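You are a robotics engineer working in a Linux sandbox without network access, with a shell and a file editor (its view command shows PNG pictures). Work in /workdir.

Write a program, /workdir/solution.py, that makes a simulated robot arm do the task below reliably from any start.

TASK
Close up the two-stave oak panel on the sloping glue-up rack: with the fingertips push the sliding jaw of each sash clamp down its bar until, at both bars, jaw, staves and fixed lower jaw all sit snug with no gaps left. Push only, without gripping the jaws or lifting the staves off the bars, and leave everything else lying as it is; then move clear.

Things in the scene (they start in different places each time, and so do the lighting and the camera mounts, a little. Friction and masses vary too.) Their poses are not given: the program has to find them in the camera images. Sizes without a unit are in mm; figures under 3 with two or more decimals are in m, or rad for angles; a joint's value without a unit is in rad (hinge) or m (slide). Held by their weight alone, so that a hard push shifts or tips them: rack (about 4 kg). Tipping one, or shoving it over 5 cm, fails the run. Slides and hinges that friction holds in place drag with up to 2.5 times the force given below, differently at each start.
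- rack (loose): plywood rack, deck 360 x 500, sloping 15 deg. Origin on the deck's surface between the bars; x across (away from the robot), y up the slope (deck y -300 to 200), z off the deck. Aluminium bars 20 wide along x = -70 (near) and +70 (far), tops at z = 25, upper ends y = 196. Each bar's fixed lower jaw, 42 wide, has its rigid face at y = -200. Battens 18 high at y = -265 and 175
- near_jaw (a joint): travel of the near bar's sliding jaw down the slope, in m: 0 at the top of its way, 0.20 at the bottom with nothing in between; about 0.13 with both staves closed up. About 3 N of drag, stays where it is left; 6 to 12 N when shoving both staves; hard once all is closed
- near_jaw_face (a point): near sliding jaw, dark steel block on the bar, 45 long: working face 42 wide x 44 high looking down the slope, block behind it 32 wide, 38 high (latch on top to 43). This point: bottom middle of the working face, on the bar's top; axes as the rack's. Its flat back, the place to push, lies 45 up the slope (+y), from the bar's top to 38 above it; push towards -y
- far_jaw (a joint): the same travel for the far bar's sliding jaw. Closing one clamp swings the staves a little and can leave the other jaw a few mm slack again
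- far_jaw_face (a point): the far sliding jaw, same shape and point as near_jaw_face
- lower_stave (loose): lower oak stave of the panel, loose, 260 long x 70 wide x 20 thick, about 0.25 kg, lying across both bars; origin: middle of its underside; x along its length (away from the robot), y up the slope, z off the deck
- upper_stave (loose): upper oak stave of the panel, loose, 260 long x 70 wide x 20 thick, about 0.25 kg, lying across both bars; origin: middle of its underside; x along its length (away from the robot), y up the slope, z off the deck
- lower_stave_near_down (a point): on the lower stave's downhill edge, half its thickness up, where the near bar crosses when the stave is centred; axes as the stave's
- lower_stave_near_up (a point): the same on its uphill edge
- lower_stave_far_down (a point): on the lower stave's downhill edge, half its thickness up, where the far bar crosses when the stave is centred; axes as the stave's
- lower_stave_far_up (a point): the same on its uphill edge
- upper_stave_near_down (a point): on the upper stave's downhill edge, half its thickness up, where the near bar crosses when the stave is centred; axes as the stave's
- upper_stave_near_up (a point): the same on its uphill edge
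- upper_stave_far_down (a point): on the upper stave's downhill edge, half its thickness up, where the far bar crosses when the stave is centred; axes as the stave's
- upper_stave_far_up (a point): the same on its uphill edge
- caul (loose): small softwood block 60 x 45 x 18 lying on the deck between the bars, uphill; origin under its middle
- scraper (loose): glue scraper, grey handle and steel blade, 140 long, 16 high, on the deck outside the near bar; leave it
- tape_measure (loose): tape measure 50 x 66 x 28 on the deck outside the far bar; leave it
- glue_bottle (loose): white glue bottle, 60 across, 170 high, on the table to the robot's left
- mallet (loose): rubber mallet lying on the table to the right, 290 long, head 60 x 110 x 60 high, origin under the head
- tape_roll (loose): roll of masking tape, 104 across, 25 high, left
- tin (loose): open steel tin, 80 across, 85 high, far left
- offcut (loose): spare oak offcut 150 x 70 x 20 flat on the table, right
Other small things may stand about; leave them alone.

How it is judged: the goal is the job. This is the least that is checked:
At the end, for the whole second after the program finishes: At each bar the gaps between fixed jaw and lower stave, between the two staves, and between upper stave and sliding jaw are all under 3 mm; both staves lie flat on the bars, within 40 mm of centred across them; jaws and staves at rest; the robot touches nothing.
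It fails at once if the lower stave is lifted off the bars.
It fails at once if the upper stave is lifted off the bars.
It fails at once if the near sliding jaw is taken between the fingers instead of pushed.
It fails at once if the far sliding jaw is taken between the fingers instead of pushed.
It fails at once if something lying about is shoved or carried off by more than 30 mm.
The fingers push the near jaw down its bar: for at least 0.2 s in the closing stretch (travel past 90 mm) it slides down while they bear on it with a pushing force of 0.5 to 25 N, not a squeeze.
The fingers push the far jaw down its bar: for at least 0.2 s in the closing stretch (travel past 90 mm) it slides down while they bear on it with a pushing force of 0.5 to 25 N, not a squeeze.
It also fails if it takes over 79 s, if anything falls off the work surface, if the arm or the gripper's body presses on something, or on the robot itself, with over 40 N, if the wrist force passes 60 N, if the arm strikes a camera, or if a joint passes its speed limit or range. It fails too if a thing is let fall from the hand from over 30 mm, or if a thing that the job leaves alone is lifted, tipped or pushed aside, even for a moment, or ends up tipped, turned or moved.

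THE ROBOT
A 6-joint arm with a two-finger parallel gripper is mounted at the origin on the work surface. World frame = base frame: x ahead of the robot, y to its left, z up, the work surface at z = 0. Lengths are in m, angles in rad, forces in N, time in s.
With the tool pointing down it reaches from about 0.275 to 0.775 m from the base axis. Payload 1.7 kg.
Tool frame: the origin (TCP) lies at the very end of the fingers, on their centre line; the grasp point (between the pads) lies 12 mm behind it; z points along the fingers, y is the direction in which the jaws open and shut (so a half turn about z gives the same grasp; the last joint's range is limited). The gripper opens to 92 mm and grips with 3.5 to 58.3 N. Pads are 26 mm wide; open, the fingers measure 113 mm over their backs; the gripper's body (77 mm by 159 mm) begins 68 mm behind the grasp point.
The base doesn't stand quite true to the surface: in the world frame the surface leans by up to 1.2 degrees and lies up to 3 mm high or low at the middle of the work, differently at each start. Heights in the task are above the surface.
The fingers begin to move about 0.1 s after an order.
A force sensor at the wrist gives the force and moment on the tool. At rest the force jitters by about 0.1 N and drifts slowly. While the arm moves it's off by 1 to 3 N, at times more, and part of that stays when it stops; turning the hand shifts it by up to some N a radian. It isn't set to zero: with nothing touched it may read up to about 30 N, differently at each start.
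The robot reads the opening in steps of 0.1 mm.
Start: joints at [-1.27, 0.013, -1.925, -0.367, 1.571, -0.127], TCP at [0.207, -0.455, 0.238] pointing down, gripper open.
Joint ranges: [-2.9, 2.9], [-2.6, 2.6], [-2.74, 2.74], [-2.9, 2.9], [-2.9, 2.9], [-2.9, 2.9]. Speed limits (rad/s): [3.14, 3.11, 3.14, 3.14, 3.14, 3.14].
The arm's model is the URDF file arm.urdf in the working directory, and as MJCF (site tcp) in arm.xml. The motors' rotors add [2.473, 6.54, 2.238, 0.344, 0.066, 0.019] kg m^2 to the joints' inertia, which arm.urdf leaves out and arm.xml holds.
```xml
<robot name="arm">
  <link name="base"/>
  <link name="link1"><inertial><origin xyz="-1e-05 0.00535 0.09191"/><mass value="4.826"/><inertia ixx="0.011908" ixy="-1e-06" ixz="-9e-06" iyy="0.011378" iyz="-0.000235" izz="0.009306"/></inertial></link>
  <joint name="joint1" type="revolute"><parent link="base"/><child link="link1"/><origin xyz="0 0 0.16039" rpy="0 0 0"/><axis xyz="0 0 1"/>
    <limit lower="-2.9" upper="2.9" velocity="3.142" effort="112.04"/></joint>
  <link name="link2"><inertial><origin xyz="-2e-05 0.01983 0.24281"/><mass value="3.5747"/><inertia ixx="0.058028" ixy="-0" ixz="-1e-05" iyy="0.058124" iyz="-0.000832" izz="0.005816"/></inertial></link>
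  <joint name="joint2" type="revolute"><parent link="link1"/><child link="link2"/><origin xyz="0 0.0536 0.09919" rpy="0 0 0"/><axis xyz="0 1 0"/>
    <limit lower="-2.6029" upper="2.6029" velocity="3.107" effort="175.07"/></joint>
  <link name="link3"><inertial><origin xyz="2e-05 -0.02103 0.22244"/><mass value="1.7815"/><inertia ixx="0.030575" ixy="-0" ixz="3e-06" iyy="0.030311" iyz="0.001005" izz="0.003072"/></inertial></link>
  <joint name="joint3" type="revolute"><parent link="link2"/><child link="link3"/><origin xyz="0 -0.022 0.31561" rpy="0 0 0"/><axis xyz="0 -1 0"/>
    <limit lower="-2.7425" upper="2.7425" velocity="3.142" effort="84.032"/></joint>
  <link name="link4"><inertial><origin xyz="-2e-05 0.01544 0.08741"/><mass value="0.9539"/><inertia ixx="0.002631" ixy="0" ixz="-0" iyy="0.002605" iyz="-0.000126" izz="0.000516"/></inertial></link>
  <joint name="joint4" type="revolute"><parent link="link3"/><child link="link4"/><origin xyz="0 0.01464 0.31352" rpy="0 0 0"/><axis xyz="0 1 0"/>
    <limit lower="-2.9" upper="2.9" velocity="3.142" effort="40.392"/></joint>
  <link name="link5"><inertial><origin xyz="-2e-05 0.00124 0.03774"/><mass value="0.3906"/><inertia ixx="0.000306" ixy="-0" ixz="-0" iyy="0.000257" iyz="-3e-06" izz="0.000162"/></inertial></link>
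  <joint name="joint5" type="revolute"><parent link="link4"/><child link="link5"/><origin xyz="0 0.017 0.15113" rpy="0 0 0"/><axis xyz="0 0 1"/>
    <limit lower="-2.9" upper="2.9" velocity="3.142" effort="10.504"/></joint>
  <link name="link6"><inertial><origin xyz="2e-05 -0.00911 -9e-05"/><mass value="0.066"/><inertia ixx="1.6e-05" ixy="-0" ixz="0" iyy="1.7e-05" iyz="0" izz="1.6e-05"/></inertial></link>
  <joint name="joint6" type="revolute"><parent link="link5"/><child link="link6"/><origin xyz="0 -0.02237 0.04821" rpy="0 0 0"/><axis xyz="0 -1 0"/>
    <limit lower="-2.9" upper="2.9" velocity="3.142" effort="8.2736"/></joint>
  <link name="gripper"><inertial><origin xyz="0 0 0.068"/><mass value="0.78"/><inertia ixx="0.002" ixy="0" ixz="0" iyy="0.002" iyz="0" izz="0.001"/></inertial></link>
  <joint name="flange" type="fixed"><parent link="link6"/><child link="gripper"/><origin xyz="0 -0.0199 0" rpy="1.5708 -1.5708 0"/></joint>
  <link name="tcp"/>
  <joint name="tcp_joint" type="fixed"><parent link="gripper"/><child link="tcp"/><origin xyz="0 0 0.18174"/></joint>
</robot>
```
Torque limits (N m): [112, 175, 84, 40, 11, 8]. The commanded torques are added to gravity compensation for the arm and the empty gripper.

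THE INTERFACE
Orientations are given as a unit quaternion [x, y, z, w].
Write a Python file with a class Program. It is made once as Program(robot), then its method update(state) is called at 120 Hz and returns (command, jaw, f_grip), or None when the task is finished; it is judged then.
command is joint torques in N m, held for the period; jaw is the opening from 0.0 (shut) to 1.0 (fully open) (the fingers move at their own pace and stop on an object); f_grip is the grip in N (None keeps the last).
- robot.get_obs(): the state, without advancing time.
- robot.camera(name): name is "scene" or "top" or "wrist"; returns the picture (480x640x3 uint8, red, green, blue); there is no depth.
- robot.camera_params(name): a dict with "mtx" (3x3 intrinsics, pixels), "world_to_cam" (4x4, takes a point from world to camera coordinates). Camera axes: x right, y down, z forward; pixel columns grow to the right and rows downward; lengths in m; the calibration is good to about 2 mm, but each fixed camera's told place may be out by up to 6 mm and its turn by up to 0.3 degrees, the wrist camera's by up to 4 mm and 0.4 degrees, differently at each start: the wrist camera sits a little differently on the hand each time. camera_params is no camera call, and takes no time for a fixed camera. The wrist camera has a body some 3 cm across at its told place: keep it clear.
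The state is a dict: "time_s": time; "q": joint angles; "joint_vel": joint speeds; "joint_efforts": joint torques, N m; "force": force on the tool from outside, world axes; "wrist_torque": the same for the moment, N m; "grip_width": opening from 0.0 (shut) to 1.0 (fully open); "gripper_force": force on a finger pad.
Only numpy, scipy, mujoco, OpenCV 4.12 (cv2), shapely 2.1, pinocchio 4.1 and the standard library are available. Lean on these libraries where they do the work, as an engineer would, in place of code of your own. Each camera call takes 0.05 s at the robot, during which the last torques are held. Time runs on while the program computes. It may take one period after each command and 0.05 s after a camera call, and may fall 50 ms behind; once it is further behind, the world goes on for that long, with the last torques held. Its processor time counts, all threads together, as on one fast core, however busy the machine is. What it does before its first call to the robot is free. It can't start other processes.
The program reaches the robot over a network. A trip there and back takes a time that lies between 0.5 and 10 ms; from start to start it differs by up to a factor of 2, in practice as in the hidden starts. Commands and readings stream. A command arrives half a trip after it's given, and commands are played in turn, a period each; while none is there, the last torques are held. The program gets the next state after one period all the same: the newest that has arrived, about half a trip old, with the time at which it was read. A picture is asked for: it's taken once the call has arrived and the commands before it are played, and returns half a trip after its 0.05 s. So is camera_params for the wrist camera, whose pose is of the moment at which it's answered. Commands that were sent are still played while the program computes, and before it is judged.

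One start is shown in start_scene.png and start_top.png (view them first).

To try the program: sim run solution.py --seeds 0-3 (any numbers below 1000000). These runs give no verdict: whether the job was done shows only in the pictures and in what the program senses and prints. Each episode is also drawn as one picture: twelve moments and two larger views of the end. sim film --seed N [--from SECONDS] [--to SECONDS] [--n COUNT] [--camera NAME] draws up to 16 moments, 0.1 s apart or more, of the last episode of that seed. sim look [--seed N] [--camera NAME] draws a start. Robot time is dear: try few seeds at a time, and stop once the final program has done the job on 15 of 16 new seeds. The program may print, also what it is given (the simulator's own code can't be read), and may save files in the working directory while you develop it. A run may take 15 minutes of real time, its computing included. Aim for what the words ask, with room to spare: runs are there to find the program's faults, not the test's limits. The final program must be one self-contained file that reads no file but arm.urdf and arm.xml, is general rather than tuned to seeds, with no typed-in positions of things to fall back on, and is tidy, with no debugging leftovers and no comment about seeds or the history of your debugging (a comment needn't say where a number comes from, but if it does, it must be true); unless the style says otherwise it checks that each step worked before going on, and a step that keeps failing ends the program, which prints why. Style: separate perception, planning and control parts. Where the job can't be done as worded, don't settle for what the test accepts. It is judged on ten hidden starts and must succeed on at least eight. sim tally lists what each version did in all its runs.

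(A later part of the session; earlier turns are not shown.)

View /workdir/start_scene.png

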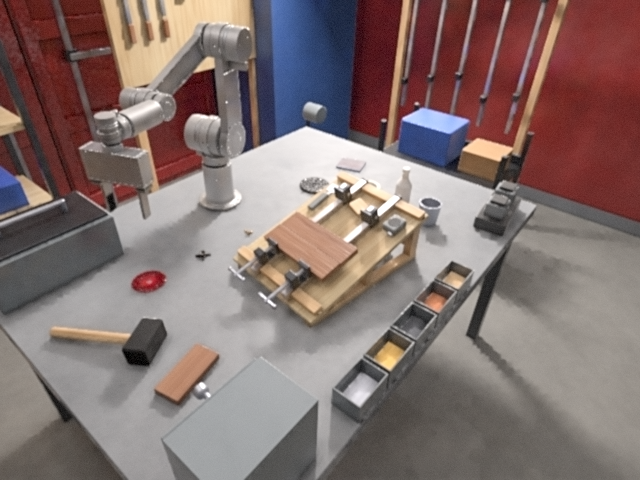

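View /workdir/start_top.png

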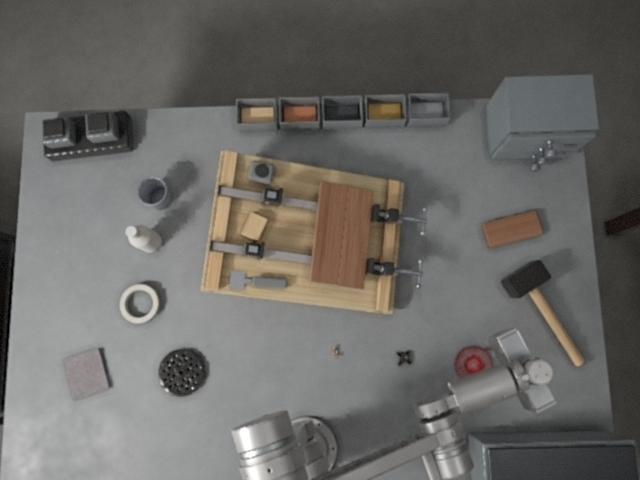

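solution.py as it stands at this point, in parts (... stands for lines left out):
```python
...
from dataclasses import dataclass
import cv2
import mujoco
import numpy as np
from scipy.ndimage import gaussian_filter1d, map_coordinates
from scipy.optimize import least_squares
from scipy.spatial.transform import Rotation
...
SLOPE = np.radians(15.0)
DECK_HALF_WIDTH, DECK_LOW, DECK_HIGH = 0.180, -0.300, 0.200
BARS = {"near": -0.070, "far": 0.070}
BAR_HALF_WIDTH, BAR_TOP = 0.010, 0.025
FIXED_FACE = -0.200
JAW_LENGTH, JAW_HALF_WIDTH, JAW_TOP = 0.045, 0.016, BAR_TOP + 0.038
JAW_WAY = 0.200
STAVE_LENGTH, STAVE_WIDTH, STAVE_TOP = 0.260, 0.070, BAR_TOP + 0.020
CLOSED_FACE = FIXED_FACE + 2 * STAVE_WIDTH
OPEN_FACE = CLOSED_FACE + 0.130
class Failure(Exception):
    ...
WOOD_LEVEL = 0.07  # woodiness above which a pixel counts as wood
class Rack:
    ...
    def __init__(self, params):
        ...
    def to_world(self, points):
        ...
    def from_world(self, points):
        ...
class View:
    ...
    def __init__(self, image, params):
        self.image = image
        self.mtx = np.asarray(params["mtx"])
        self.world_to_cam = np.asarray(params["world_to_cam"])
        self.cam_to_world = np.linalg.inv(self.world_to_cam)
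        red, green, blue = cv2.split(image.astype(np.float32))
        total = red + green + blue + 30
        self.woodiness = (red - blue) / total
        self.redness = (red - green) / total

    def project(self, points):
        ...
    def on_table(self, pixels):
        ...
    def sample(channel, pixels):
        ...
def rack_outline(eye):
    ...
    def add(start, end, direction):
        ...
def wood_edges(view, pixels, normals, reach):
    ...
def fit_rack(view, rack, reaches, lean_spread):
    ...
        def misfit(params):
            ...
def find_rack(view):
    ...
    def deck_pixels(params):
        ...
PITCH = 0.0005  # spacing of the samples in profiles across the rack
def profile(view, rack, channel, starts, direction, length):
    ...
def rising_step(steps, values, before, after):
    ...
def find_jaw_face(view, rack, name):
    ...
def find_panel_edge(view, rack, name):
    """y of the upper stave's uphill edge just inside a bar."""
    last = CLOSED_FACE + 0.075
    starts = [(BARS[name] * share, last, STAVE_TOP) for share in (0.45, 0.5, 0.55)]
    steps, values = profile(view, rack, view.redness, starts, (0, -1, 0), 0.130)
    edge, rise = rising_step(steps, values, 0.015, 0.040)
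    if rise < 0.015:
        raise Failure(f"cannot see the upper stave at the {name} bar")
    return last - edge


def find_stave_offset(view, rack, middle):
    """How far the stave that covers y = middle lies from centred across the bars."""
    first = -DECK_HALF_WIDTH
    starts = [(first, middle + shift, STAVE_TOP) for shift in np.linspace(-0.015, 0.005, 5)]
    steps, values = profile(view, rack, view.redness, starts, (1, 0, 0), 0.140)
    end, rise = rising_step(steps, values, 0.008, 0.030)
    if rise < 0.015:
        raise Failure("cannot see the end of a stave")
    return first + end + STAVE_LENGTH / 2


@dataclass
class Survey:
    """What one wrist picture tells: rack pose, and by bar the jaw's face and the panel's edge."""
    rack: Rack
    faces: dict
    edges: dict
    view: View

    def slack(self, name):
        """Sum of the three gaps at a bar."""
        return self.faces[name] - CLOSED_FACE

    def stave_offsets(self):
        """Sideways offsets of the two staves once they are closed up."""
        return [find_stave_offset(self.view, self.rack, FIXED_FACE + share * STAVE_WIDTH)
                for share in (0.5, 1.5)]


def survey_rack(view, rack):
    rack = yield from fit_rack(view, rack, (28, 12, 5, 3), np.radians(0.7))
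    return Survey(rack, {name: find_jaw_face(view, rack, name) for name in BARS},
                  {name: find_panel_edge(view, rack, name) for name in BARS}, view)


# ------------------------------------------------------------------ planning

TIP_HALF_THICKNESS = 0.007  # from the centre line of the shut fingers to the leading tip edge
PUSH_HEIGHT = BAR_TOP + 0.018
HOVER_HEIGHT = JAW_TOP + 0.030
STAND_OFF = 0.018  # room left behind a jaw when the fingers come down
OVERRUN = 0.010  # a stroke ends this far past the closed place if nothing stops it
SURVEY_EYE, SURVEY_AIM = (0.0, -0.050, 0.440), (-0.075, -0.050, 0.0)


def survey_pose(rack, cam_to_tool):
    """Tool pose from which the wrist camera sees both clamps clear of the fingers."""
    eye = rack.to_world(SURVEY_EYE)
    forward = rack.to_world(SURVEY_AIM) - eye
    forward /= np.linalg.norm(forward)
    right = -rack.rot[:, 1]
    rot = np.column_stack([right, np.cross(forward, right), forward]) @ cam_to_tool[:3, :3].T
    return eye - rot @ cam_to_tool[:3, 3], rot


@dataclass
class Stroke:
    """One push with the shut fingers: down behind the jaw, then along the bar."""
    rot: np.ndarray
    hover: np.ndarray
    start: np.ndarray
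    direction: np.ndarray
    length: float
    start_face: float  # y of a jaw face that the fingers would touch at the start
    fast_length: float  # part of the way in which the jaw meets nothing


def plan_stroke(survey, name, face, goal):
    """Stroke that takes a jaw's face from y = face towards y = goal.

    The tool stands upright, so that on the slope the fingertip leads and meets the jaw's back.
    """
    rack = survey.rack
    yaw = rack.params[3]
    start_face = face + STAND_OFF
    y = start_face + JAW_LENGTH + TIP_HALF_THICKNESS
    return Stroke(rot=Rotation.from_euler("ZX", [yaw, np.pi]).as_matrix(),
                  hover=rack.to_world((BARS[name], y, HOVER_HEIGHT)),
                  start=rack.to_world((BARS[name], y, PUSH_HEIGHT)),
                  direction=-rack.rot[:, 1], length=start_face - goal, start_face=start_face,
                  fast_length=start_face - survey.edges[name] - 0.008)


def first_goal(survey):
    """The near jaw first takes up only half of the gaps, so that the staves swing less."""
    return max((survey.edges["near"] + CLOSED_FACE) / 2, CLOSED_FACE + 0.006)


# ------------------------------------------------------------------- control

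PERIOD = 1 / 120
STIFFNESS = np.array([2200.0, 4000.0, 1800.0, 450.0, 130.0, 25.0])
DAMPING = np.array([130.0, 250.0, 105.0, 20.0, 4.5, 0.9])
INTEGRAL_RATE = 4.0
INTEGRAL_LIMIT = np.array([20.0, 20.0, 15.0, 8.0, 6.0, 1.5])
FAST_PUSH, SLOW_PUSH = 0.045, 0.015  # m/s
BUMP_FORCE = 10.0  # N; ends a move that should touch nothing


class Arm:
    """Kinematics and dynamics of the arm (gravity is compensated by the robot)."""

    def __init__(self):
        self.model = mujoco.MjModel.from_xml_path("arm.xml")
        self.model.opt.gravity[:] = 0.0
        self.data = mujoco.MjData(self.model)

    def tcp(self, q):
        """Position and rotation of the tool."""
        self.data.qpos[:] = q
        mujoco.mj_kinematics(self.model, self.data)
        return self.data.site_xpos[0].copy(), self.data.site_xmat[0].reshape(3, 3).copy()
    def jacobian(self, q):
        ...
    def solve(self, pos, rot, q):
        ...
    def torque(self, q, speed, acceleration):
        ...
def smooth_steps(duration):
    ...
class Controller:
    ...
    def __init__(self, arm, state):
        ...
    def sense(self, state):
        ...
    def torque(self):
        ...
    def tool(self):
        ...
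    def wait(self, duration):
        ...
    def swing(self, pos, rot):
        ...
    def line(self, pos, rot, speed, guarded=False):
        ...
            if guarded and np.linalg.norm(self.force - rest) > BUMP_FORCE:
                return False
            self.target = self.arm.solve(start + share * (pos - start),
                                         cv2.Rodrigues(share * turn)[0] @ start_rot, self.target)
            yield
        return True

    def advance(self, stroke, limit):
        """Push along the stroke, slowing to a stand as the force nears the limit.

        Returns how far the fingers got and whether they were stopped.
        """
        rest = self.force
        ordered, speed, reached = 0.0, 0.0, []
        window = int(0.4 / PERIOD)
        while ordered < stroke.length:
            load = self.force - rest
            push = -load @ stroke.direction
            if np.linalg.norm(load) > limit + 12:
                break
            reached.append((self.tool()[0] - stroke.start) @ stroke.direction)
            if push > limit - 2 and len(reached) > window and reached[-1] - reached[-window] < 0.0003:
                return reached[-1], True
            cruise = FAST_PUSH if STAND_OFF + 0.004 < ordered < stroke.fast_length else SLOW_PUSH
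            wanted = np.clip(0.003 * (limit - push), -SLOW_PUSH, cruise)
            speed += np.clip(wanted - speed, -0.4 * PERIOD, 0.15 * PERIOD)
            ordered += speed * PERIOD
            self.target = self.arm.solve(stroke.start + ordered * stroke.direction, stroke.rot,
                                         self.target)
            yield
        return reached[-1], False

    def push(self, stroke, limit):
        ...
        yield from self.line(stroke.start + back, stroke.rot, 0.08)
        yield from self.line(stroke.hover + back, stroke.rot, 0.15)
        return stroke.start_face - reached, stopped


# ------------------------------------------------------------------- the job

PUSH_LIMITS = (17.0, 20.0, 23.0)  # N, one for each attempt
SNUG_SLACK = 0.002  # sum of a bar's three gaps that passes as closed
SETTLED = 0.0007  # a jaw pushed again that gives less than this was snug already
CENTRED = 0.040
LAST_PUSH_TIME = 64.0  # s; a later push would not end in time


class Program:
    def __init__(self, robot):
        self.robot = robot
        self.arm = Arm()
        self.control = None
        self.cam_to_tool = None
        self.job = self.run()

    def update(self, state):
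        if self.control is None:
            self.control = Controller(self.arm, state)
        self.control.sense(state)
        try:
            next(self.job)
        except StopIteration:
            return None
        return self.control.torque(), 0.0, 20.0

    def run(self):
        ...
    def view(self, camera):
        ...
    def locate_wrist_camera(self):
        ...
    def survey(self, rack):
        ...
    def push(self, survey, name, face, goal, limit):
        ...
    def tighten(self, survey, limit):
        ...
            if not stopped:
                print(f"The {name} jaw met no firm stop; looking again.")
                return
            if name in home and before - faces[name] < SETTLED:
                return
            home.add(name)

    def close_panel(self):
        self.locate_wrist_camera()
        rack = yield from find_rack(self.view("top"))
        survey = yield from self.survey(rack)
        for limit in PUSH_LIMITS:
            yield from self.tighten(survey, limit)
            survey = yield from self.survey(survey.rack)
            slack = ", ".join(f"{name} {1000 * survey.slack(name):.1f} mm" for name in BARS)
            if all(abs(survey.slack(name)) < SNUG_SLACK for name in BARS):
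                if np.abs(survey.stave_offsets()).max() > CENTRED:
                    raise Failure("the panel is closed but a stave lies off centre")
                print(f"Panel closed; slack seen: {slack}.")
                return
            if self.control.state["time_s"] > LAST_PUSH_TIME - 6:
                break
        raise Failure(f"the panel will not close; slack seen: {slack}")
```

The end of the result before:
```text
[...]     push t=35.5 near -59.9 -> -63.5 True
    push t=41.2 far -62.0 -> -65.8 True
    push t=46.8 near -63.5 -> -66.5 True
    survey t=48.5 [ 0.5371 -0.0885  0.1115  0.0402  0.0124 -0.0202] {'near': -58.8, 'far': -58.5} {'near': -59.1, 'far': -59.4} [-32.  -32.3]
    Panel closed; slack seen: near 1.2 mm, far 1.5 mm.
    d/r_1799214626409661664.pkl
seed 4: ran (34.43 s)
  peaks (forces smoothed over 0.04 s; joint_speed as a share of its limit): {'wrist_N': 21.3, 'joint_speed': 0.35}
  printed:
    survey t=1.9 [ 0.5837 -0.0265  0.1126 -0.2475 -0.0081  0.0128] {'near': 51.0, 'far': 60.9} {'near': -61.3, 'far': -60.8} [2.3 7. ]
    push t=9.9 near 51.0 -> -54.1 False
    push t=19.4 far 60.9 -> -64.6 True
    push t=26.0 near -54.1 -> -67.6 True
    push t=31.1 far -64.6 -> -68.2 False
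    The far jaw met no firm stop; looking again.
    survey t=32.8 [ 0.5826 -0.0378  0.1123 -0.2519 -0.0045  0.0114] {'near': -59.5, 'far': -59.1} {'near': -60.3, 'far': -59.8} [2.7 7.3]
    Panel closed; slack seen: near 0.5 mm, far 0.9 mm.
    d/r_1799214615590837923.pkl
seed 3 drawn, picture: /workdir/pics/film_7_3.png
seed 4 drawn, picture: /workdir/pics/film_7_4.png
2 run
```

```bash
cd /workdir; python3 -c "import matplotlib; print(1)"; cat > pl.py <<'E'
exec(open('solution.py').read())
import pickle,glob,sys
n=int(sys.argv[1]); rows=[]; ims=[]
for f in sorted(glob.glob('d/r_*'))[-n:]:
    S,L,E=pickle.load(open(f,'rb'));L=np.array(L); r=Rack(E[0])
    P=r.from_world(L[:,1:4]);T=r.from_world(L[:,4:7]);F=L[:,7:10]@r.rot
    i0=np.argmax(P[:,2]<0.046)+15; F=F-F[i0]
    W,H=1900,420; im=np.full((H,W,3),255,np.uint8); t=L[:,0]
    for k in range(-5,30,5): y=int(H-(k+5)*12); cv2.line(im,(0,y),(W,y),(220,220,220)); cv2.putText(im,str(k),(0,y-2),0,.4,(0,0,0))
    for k in range(0,int(t[-1]),2): cv2.putText(im,str(k),(int(k/t[-1]*W),12),0,.4,(0,0,0))
    def pl(v,c): cv2.polylines(im,[np.c_[t/t[-1]*W,np.clip(H-(v+5)*12,-5,H+5)].astype(np.int32)],False,c)
    pl(F[:,0],(255,200,0));pl(F[:,2],(0,200,0));pl(F[:,1],(0,0,255));pl((P[:,1]-.052+.070)*1e3,(255,0,0));pl((T[:,1]-.052+.070)*1e3,(200,150,200));pl((P[:,2]-.043)*1e3+25,(0,0,0))
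    rows.append(im); ims.append(np.hstack([S[0][1],S[1][1],S[-1][1]])[:,:,::-1]); print(f)
cv2.imwrite('m.png',np.vstack(rows));cv2.imwrite('m2.png',np.vstack(ims))
E
python3 pl.py 2
```

View /workdir/m.png

View /workdir/m2.png

View /workdir/pics/film_7_3.png

```text
d/r_1799214615590837923.pkl
d/r_1799214626409661664.pkl
Traceback (most recent call last):
  File "<string>", line 1, in <module>
    import matplotlib; print(1)
    ^^^^^^^^^^^^^^^^^
ModuleNotFoundError: No module named 'matplotlib'
```

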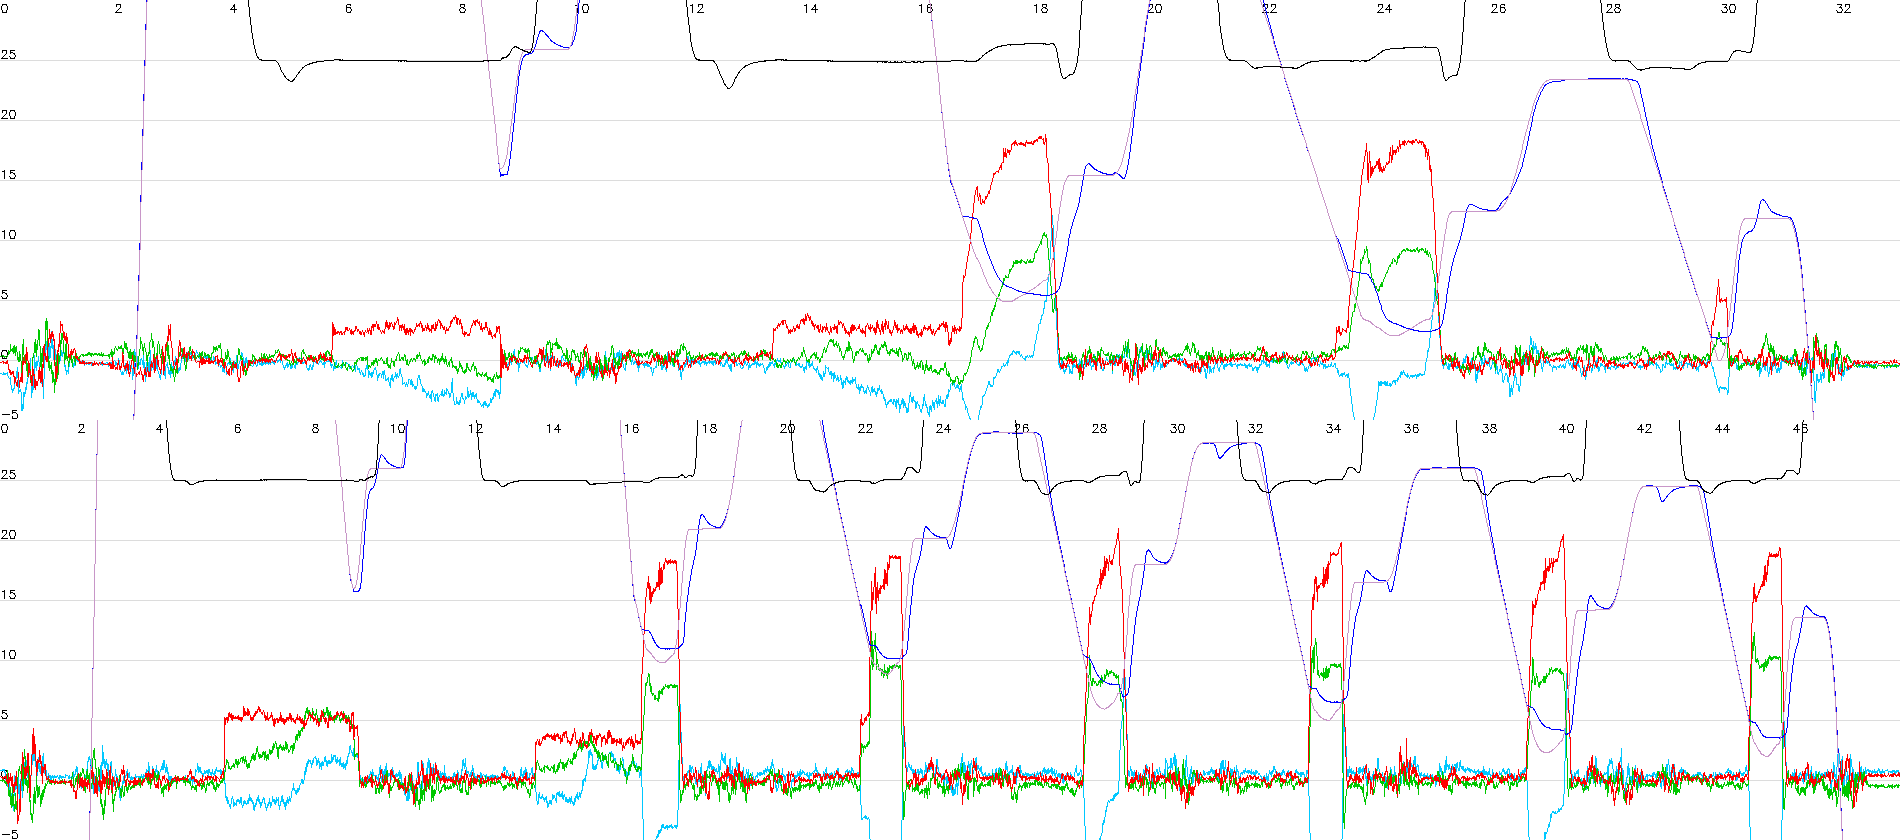

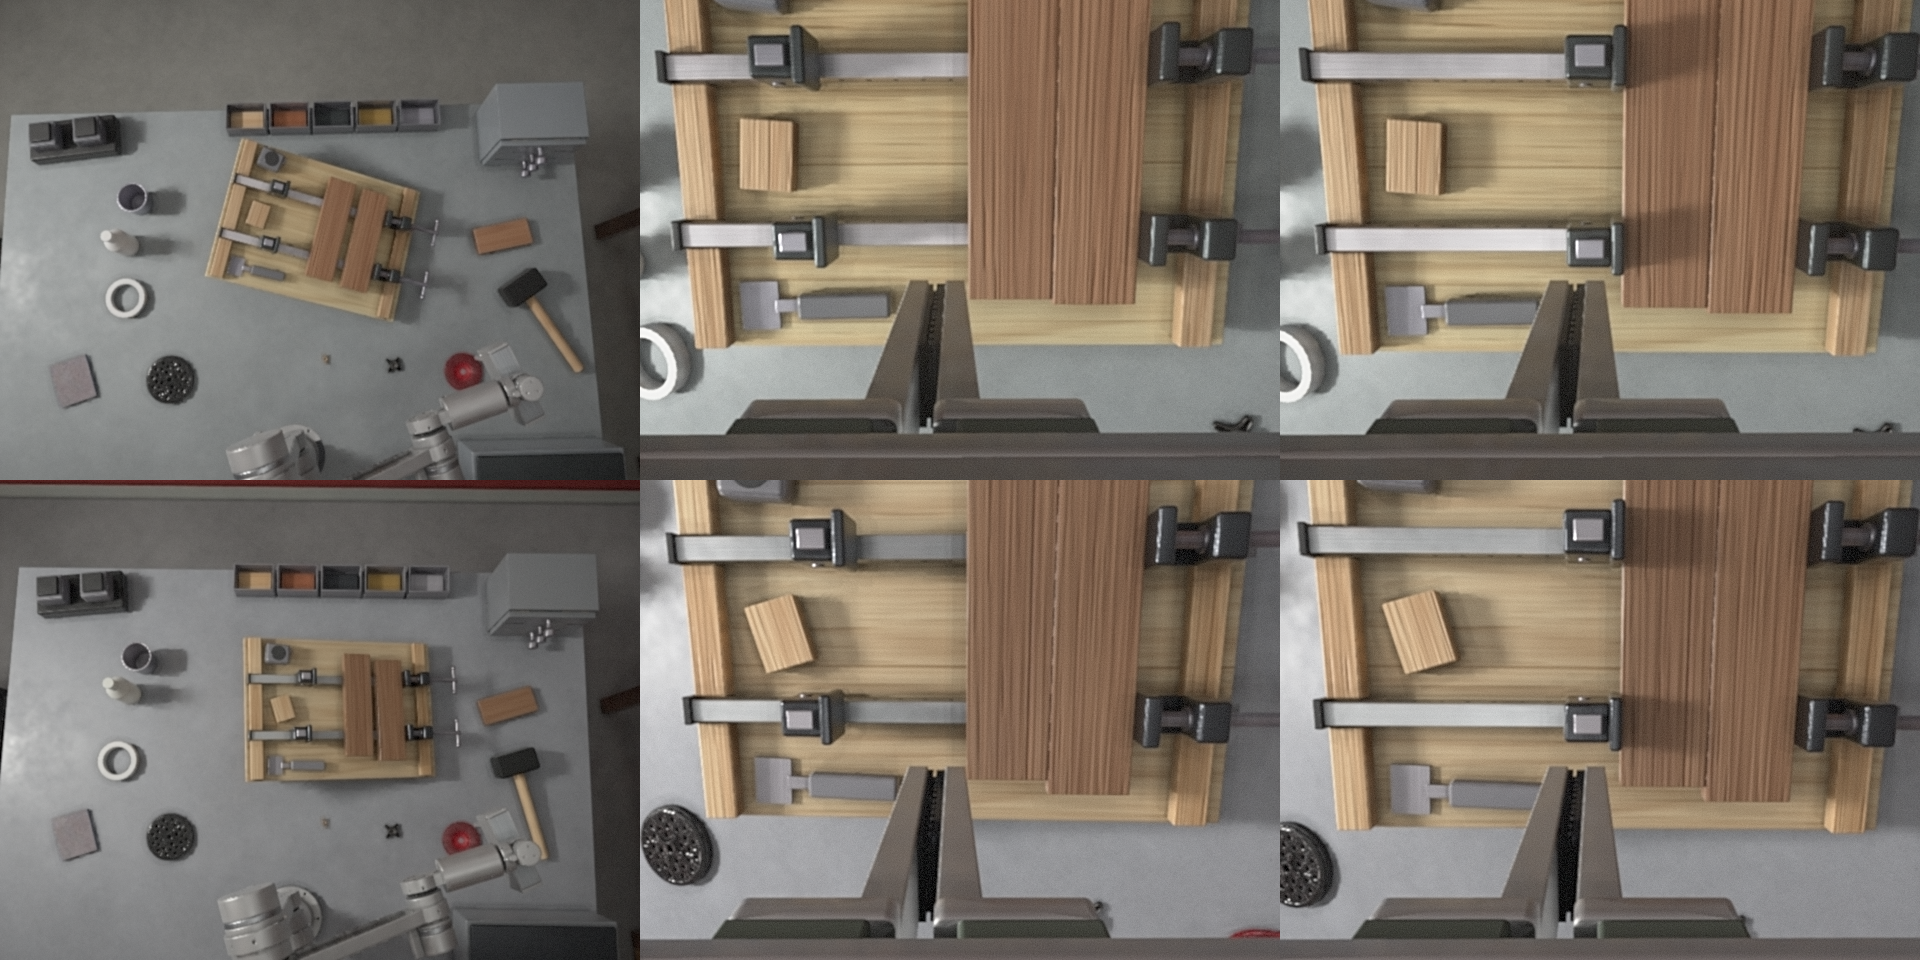

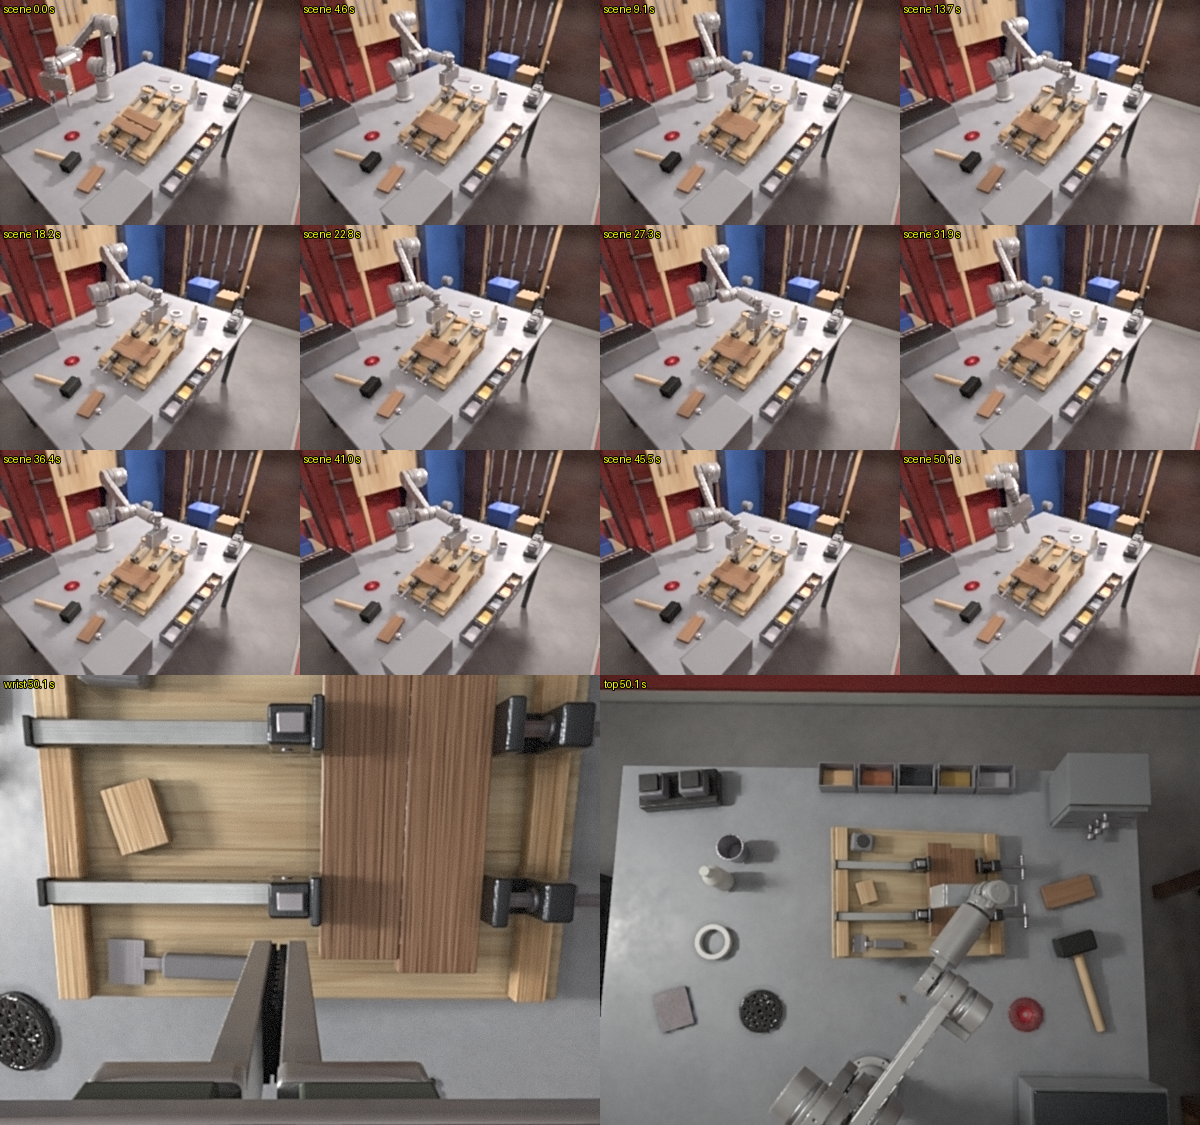

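```bash
cd /workdir; python3 - <<'E'
s=open('perc2.py').read()
s=s.replace("self.redness = (red - green) / total","self.oakness = (red - green) / total - 0.35 * self.woodiness  # about 0 on grey and plywood")
s=s.replace("view.redness","view.oakness")
s=s.replace("    view: View\n","    view: View\n")
s+='''def first_touch(trace):
    """Distance at which the fingers met the jaw and the force of its drag, or None if not felt.

    The trace holds (distance, pushing force) from free air into the jaw's free run.
    """
    distance, force = np.array(trace).T
    steps = np.arange(0, distance[-1], PITCH)
    values = np.interp(steps, np.maximum.accumulate(distance), gaussian_filter1d(force, 2))
    touch, rise = rising_step(steps, values, 0.006, 0.006)
    if rise < 1.2:
        return None
    return touch, np.median(force[distance > touch + 0.002])


'''
open('perc2.py','w').write(s)

s=open('plan.py').read()
i=s.index('@dataclass')
s=s[:i].replace('''OVERRUN = 0.010  # a stroke ends this far past the closed place if nothing stops it
''','''FEEL_LENGTH = STAND_OFF + 0.016  # opening part of a stroke, in which a jaw is first felt
HOME_ZONE = 0.003  # a jaw this near its closed place is crept home, and no further past it
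FAST, SLOW, CREEP = 0.045, 0.015, 0.006  # m/s
SHOVE_MARGIN = 5.0  # N allowed for moving the staves, beyond the force that seats a jaw
MAX_PUSH = 21.0  # N
''')+'''@dataclass
class Jaw:
    """What is known of a sliding jaw."""
    name: str
    face: float = OPEN_FACE  # y of its face
    offset: float = 0.0  # where the fingers feel it, less where the camera sees it
    drag: float = 7.5  # N; the most the task allows, until it is felt
    felt: bool = False


class Stroke:
    """One push with the shut fingers: down behind the jaw, then along the bar.

    The tool stands upright, so that on the slope the fingertip leads and meets the jaw's back.
    """

    def __init__(self, rack, jaw):
        self.jaw = jaw
        self.start_face = jaw.face + jaw.offset + STAND_OFF
        y = self.start_face + JAW_LENGTH + TIP_HALF_THICKNESS
        self.rot = Rotation.from_euler("ZX", [rack.params[3], np.pi]).as_matrix()
        self.hover = rack.to_world((BARS[jaw.name], y, HOVER_HEIGHT))
        self.start = rack.to_world((BARS[jaw.name], y, PUSH_HEIGHT))
        self.direction, self.normal = -rack.rot[:, 1], rack.rot[:, 2]

    def distance_to(self, face):
        """Length of stroke that brings the jaw's face to this y."""
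        return self.start_face - self.jaw.offset - face

    def face_at(self, distance):
        return self.start_face - self.jaw.offset - distance

    def legs(self, edge, goal, seat):
        """(distance, speed, force limit) of each part of the way to y = goal.

        The rack slides at little more than the force needed to shove the staves, so the
        limits lie just above the jaw's own drag: by `seat` newtons close to home.
        """
        seating = min(self.jaw.drag + seat, MAX_PUSH)
        shoving = min(seating + SHOVE_MARGIN, MAX_PUSH)
        legs = [(self.jaw.face + HOME_ZONE, SLOW, shoving), (edge + 0.010, FAST, shoving),
                (CLOSED_FACE + HOME_ZONE, SLOW, shoving), (goal, CREEP, seating)]
        return [(self.distance_to(max(face, goal)), speed, limit) for face, speed, limit in legs]


def halfway_goal(survey):
    """Where the near jaw takes up half of wide gaps, so that the staves swing less; else None."""
    gaps = survey.edges["near"] - CLOSED_FACE
    return CLOSED_FACE + gaps / 2 if gaps > 4 * HOME_ZONE else None


'''
open('plan.py','w').write(s)

s=open('ctl2.py').read()
s=s.replace("FAST_PUSH, SLOW_PUSH = 0.045, 0.015  # m/s\n","")
s=s.replace('''touch nothing
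''','''touch nothing
YIELD_RATE, YIELD_RANGE = 0.0008, 0.004  # m/s per N and m by which the fingertip gives sideways
''')
s=s[:s.index("    def advance(")].rstrip()+'''


class Pusher:
    """Drives the fingertip along a stroke, watching the wrist force."""

    def __init__(self, control, stroke):
        self.control, self.stroke = control, stroke
        self.rest = control.force
        self.ordered, self.speed, self.reached = 0.0, 0.0, 0.0
        self.aside = np.zeros(3)
        self.trace = []

    def come_down(self):
        control, stroke = self.control, self.stroke
        yield from control.line(stroke.hover, stroke.rot, 0.20)
        yield from control.wait(0.1)
        if not (yield from control.line(stroke.start, stroke.rot, 0.08, guarded=True)):
            yield from control.line(stroke.hover, stroke.rot, 0.08)
            return False
        yield from control.wait(0.25)
        self.rest = control.force
        return True

    def advance(self, distance, cruise, limit):
        """Go on to the distance; returns True if the force limit stopped the fingers first."""
        control, stroke = self.control, self.stroke
        while self.reached < distance:
            load = control.force - self.rest
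            push = -load @ stroke.direction
            self.reached = (control.tool()[0] - stroke.start) @ stroke.direction
            self.trace.append((self.reached, push))
            if push > limit or np.linalg.norm(load) > limit + BUMP_FORCE:
                return True
            wanted = min(cruise, 0.002 * (limit + 1 - push) if cruise < FAST else cruise)
            self.speed += np.clip(wanted - self.speed, -0.4 * PERIOD, 0.15 * PERIOD)
            self.ordered += self.speed * PERIOD
            # Give way to side forces, but bear down a little, which steadies the rack.
            side = load + push * (stroke.direction - 0.3 * stroke.normal)
            self.aside = np.clip(self.aside + YIELD_RATE * PERIOD * side, -YIELD_RANGE, YIELD_RANGE)
            control.target = control.arm.solve(
                stroke.start + self.aside + self.ordered * stroke.direction, stroke.rot,
                control.target)
            yield
        return False

    def leave(self):
        """Back off from the jaw and rise."""
        control, stroke = self.control, self.stroke
        back = self.aside + (self.reached - 0.012) * stroke.direction
        yield from control.line(stroke.start + back, stroke.rot, 0.20)
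        yield from control.wait(0.1)
        yield from control.line(stroke.hover + back, stroke.rot, 0.15)


'''
open('ctl2.py','w').write(s)

s=open('main.py').read()
s=s.replace("PUSH_LIMITS = (17.0, 20.0, 23.0)  # N, one for each attempt","SEATING_FORCES = (4.5, 7.5, 11.0)  # N above a jaw's drag, one for each attempt")
s=s.replace("SETTLED = 0.0007","SETTLED = 0.001")
s=s.replace("        self.job = self.run()","        self.jaws = {name: Jaw(name) for name in BARS}\n        self.job = self.run()")
a=s.index("    def push("); b=s.index("    def close_panel")
s=s[:a]+'''    def push(self, survey, jaw, goal, seat):
        """Push a jaw's face towards y = goal. Returns True if it met a firm stop."""
        stroke = Stroke(survey.rack, jaw)
        pusher = Pusher(self.control, stroke)
        if not (yield from pusher.come_down()):
            print(f"The fingers met something on the way down behind the {jaw.name} jaw.")
            return False
        stopped = False
        if not jaw.felt and stroke.distance_to(survey.edges[jaw.name]) > FEEL_LENGTH + HOME_ZONE:
            stopped = yield from pusher.advance(FEEL_LENGTH, SLOW, jaw.drag + SHOVE_MARGIN + seat)
            touch = None if stopped else first_touch(pusher.trace)
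            if touch:
                jaw.offset, jaw.drag, jaw.felt = STAND_OFF - touch[0], touch[1], True
        for leg in stroke.legs(survey.edges[jaw.name], goal, seat):
            stopped = stopped or (yield from pusher.advance(*leg))
        jaw.face = min(jaw.face, stroke.face_at(pusher.reached))
        yield from pusher.leave()
        return stopped

    def tighten(self, survey, seat):
        """Push the jaws home in turn until one that was home before gives no further.

        Ends early, for a fresh look, if a push does not end at a firm stop.
        """
        for jaw in self.jaws.values():
            jaw.face = survey.faces[jaw.name]
        near, far = self.jaws["near"], self.jaws["far"]
        order = (near, far)
        halfway = halfway_goal(survey)
        if halfway is not None:
            yield from self.push(survey, near, halfway, seat + SHOVE_MARGIN)
            order = (far, near)
        for count, jaw in enumerate(order * 3):
            if self.control.state["time_s"] > LAST_PUSH_TIME:
                return
            before = jaw.face
            stopped = yield from self.push(survey, jaw, CLOSED_FACE - HOME_ZONE, seat)
            if count >= 1 and not stopped or count >= 2 and before - jaw.face < SETTLED:
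                return

'''+s[b:]
s=s.replace('''for limit in PUSH_LIMITS:
            yield from self.tighten(survey, limit)''','''for seat in SEATING_FORCES:
            yield from self.tighten(survey, seat)''')
open('main.py','w').write(s)
s=open('dbg.py').read()
a=s.index("    def push("); b=s.index("    def update")
s=s[:a]+'''    def push(s,sv,jaw,goal,seat):
        f=jaw.face; r=yield from super().push(sv,jaw,goal,seat)
        print('push t=%.1f %s %.1f -> %.1f %s off %.1f drag %.1f'%(s.control.state['time_s'],jaw.name,f*1e3,jaw.face*1e3,r,jaw.offset*1e3,jaw.drag)); return r
'''+s[b:]
open('dbg.py','w').write(s)
E
cat > mk.sh <<'E'
cat head.py perc2.py plan.py ctl2.py main.py > solution.py; cat solution.py dbg.py > dev.py
E
sh mk.sh; sim run dev.py --seeds 3-6; python3 pl.py 4
```

View /workdir/m.png

```text
seed 3: ran (28.37 s)
  peaks (forces smoothed over 0.04 s; joint_speed as a share of its limit): {'wrist_N': 11.78, 'joint_speed': 0.33}
  printed:
    survey t=1.8 [ 0.5315 -0.0783  0.1121  0.0479  0.0083 -0.0206] {'near': 48.0, 'far': 32.0} {'near': -59.6, 'far': -60.0} [-7.2  5. ]
    push t=11.2 near 48.0 -> -60.6 True off 3.0 drag 5.2
    push t=19.8 far 32.0 -> -60.3 True off 2.9 drag 3.1
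    push t=25.1 near -60.6 -> -60.6 True off 3.0 drag 5.2
    survey t=26.8 [ 0.5315 -0.0787  0.1118  0.0481  0.0103 -0.0199] {'near': -59.8, 'far': -59.5} {'near': -59.2, 'far': -59.5} [-7.3  4.9]
    Panel closed; slack seen: near 0.2 mm, far 0.5 mm.
    d/r_1799214776125212987.pkl
seed 4: ran (29.54 s)
  peaks (forces smoothed over 0.04 s; joint_speed as a share of its limit): {'wrist_N': 7.3, 'joint_speed': 0.35}
  printed:
    survey t=1.9 [ 0.5837 -0.0265  0.1126 -0.2475 -0.0081  0.0128] {'near': 51.0, 'far': 60.9} {'near': -59.6, 'far': -60.2} [2.3 7. ]
    push t=11.5 near 51.0 -> -60.8 True off 3.2 drag 2.5
    push t=20.9 far 60.9 -> -60.7 True off 2.7 drag 2.4
    push t=26.3 near -60.8 -> -60.8 True off 3.2 drag 2.5
    survey t=27.9 [ 0.5835 -0.0268  0.1127 -0.2484 -0.0064  0.0107] {'near': -59.8, 'far': -59.8} {'near': -60.3, 'far': -60.0} [2.3 7.1]
    Panel closed; slack seen: near 0.2 mm, far 0.2 mm.
    d/r_1799214776411838344.pkl
seed 5: ran (48.48 s)
  peaks (forces smoothed over 0.04 s; joint_speed as a share of its limit): {'wrist_N': 15.04, 'joint_speed': 0.35}
  printed:
    survey t=1.9 [ 0.577   0.0224  0.1145 -0.1342  0.0149 -0.0019] {'near': 27.6, 'far': 41.4} {'near': -61.1, 'far': -60.8} [-8.8 -7.4]
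    push t=11.1 near 27.6 -> -62.5 True off 5.2 drag 2.9
    push t=20.0 far 41.4 -> -63.0 False off 6.7 drag 5.3
    survey t=21.7 [ 0.5769  0.0226  0.1139 -0.1328  0.0135 -0.0022] {'near': -63.5, 'far': -61.6} {'near': -61.5, 'far': -61.2} [-8.7 -7.5]
    push t=27.2 near -63.5 -> -63.5 True off 5.2 drag 2.9
    push t=32.5 far -61.6 -> -63.0 False off 6.7 drag 5.3
    survey t=34.2 [ 0.577   0.0228  0.1139 -0.1328  0.0122 -0.0024] {'near': -62.9, 'far': -62.3} {'near': -61.8, 'far': -61.4} [-8.6 -7.6]
    push t=40.0 near -62.9 -> -63.0 False off 5.2 drag 2.9
    push t=45.2 far -62.3 -> -63.1 False off 6.7 drag 5.3
    survey t=46.9 [ 0.5768  0.0223  0.114  -0.1321  0.013  -0.0028] {'near': -63.9, 'far': -62.3} {'near': -61.8, 'far': -60.9} [-8.7 -7.5]
    Stopped: the panel will not close; slack seen: near -3.9 mm, far -2.3 mm.
    d/r_1799214790675564959.pkl
seed 6: ran (28.12 s)
  peaks (forces smoothed over 0.04 s; joint_speed as a share of its limit): {'wrist_N': 14.88, 'joint_speed': 0.34}
  printed:
    survey t=1.8 [ 0.56   -0.0605  0.1182 -0.075   0.0078  0.0102] {'near': 27.0, 'far': 23.5} {'near': -58.4, 'far': -59.5} [9.4 3.9]
    push t=10.8 near 27.0 -> -61.8 True off 5.7 drag 7.0
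    push t=19.4 far 23.5 -> -62.0 True off 5.8 drag 5.8
    push t=24.8 near -61.8 -> -61.8 True off 5.7 drag 7.0
    survey t=26.5 [ 0.5598 -0.061   0.1177 -0.076   0.0105  0.0106] {'near': -59.7, 'far': -59.7} {'near': -57.9, 'far': -58.6} [9.6 4.1]
    Panel closed; slack seen: near 0.3 mm, far 0.3 mm.
    d/r_1799214776870881868.pkl
seed 3 drawn, picture: /workdir/pics/film_11_3.png
seed 4 drawn, picture: /workdir/pics/film_11_4.png
seed 5 drawn, picture: /workdir/pics/film_11_5.png
seed 6 drawn, picture: /workdir/pics/film_11_6.png
4 run
d/r_1799214776125212987.pkl
d/r_1799214776411838344.pkl
d/r_1799214776870881868.pkl
d/r_1799214790675564959.pkl
```

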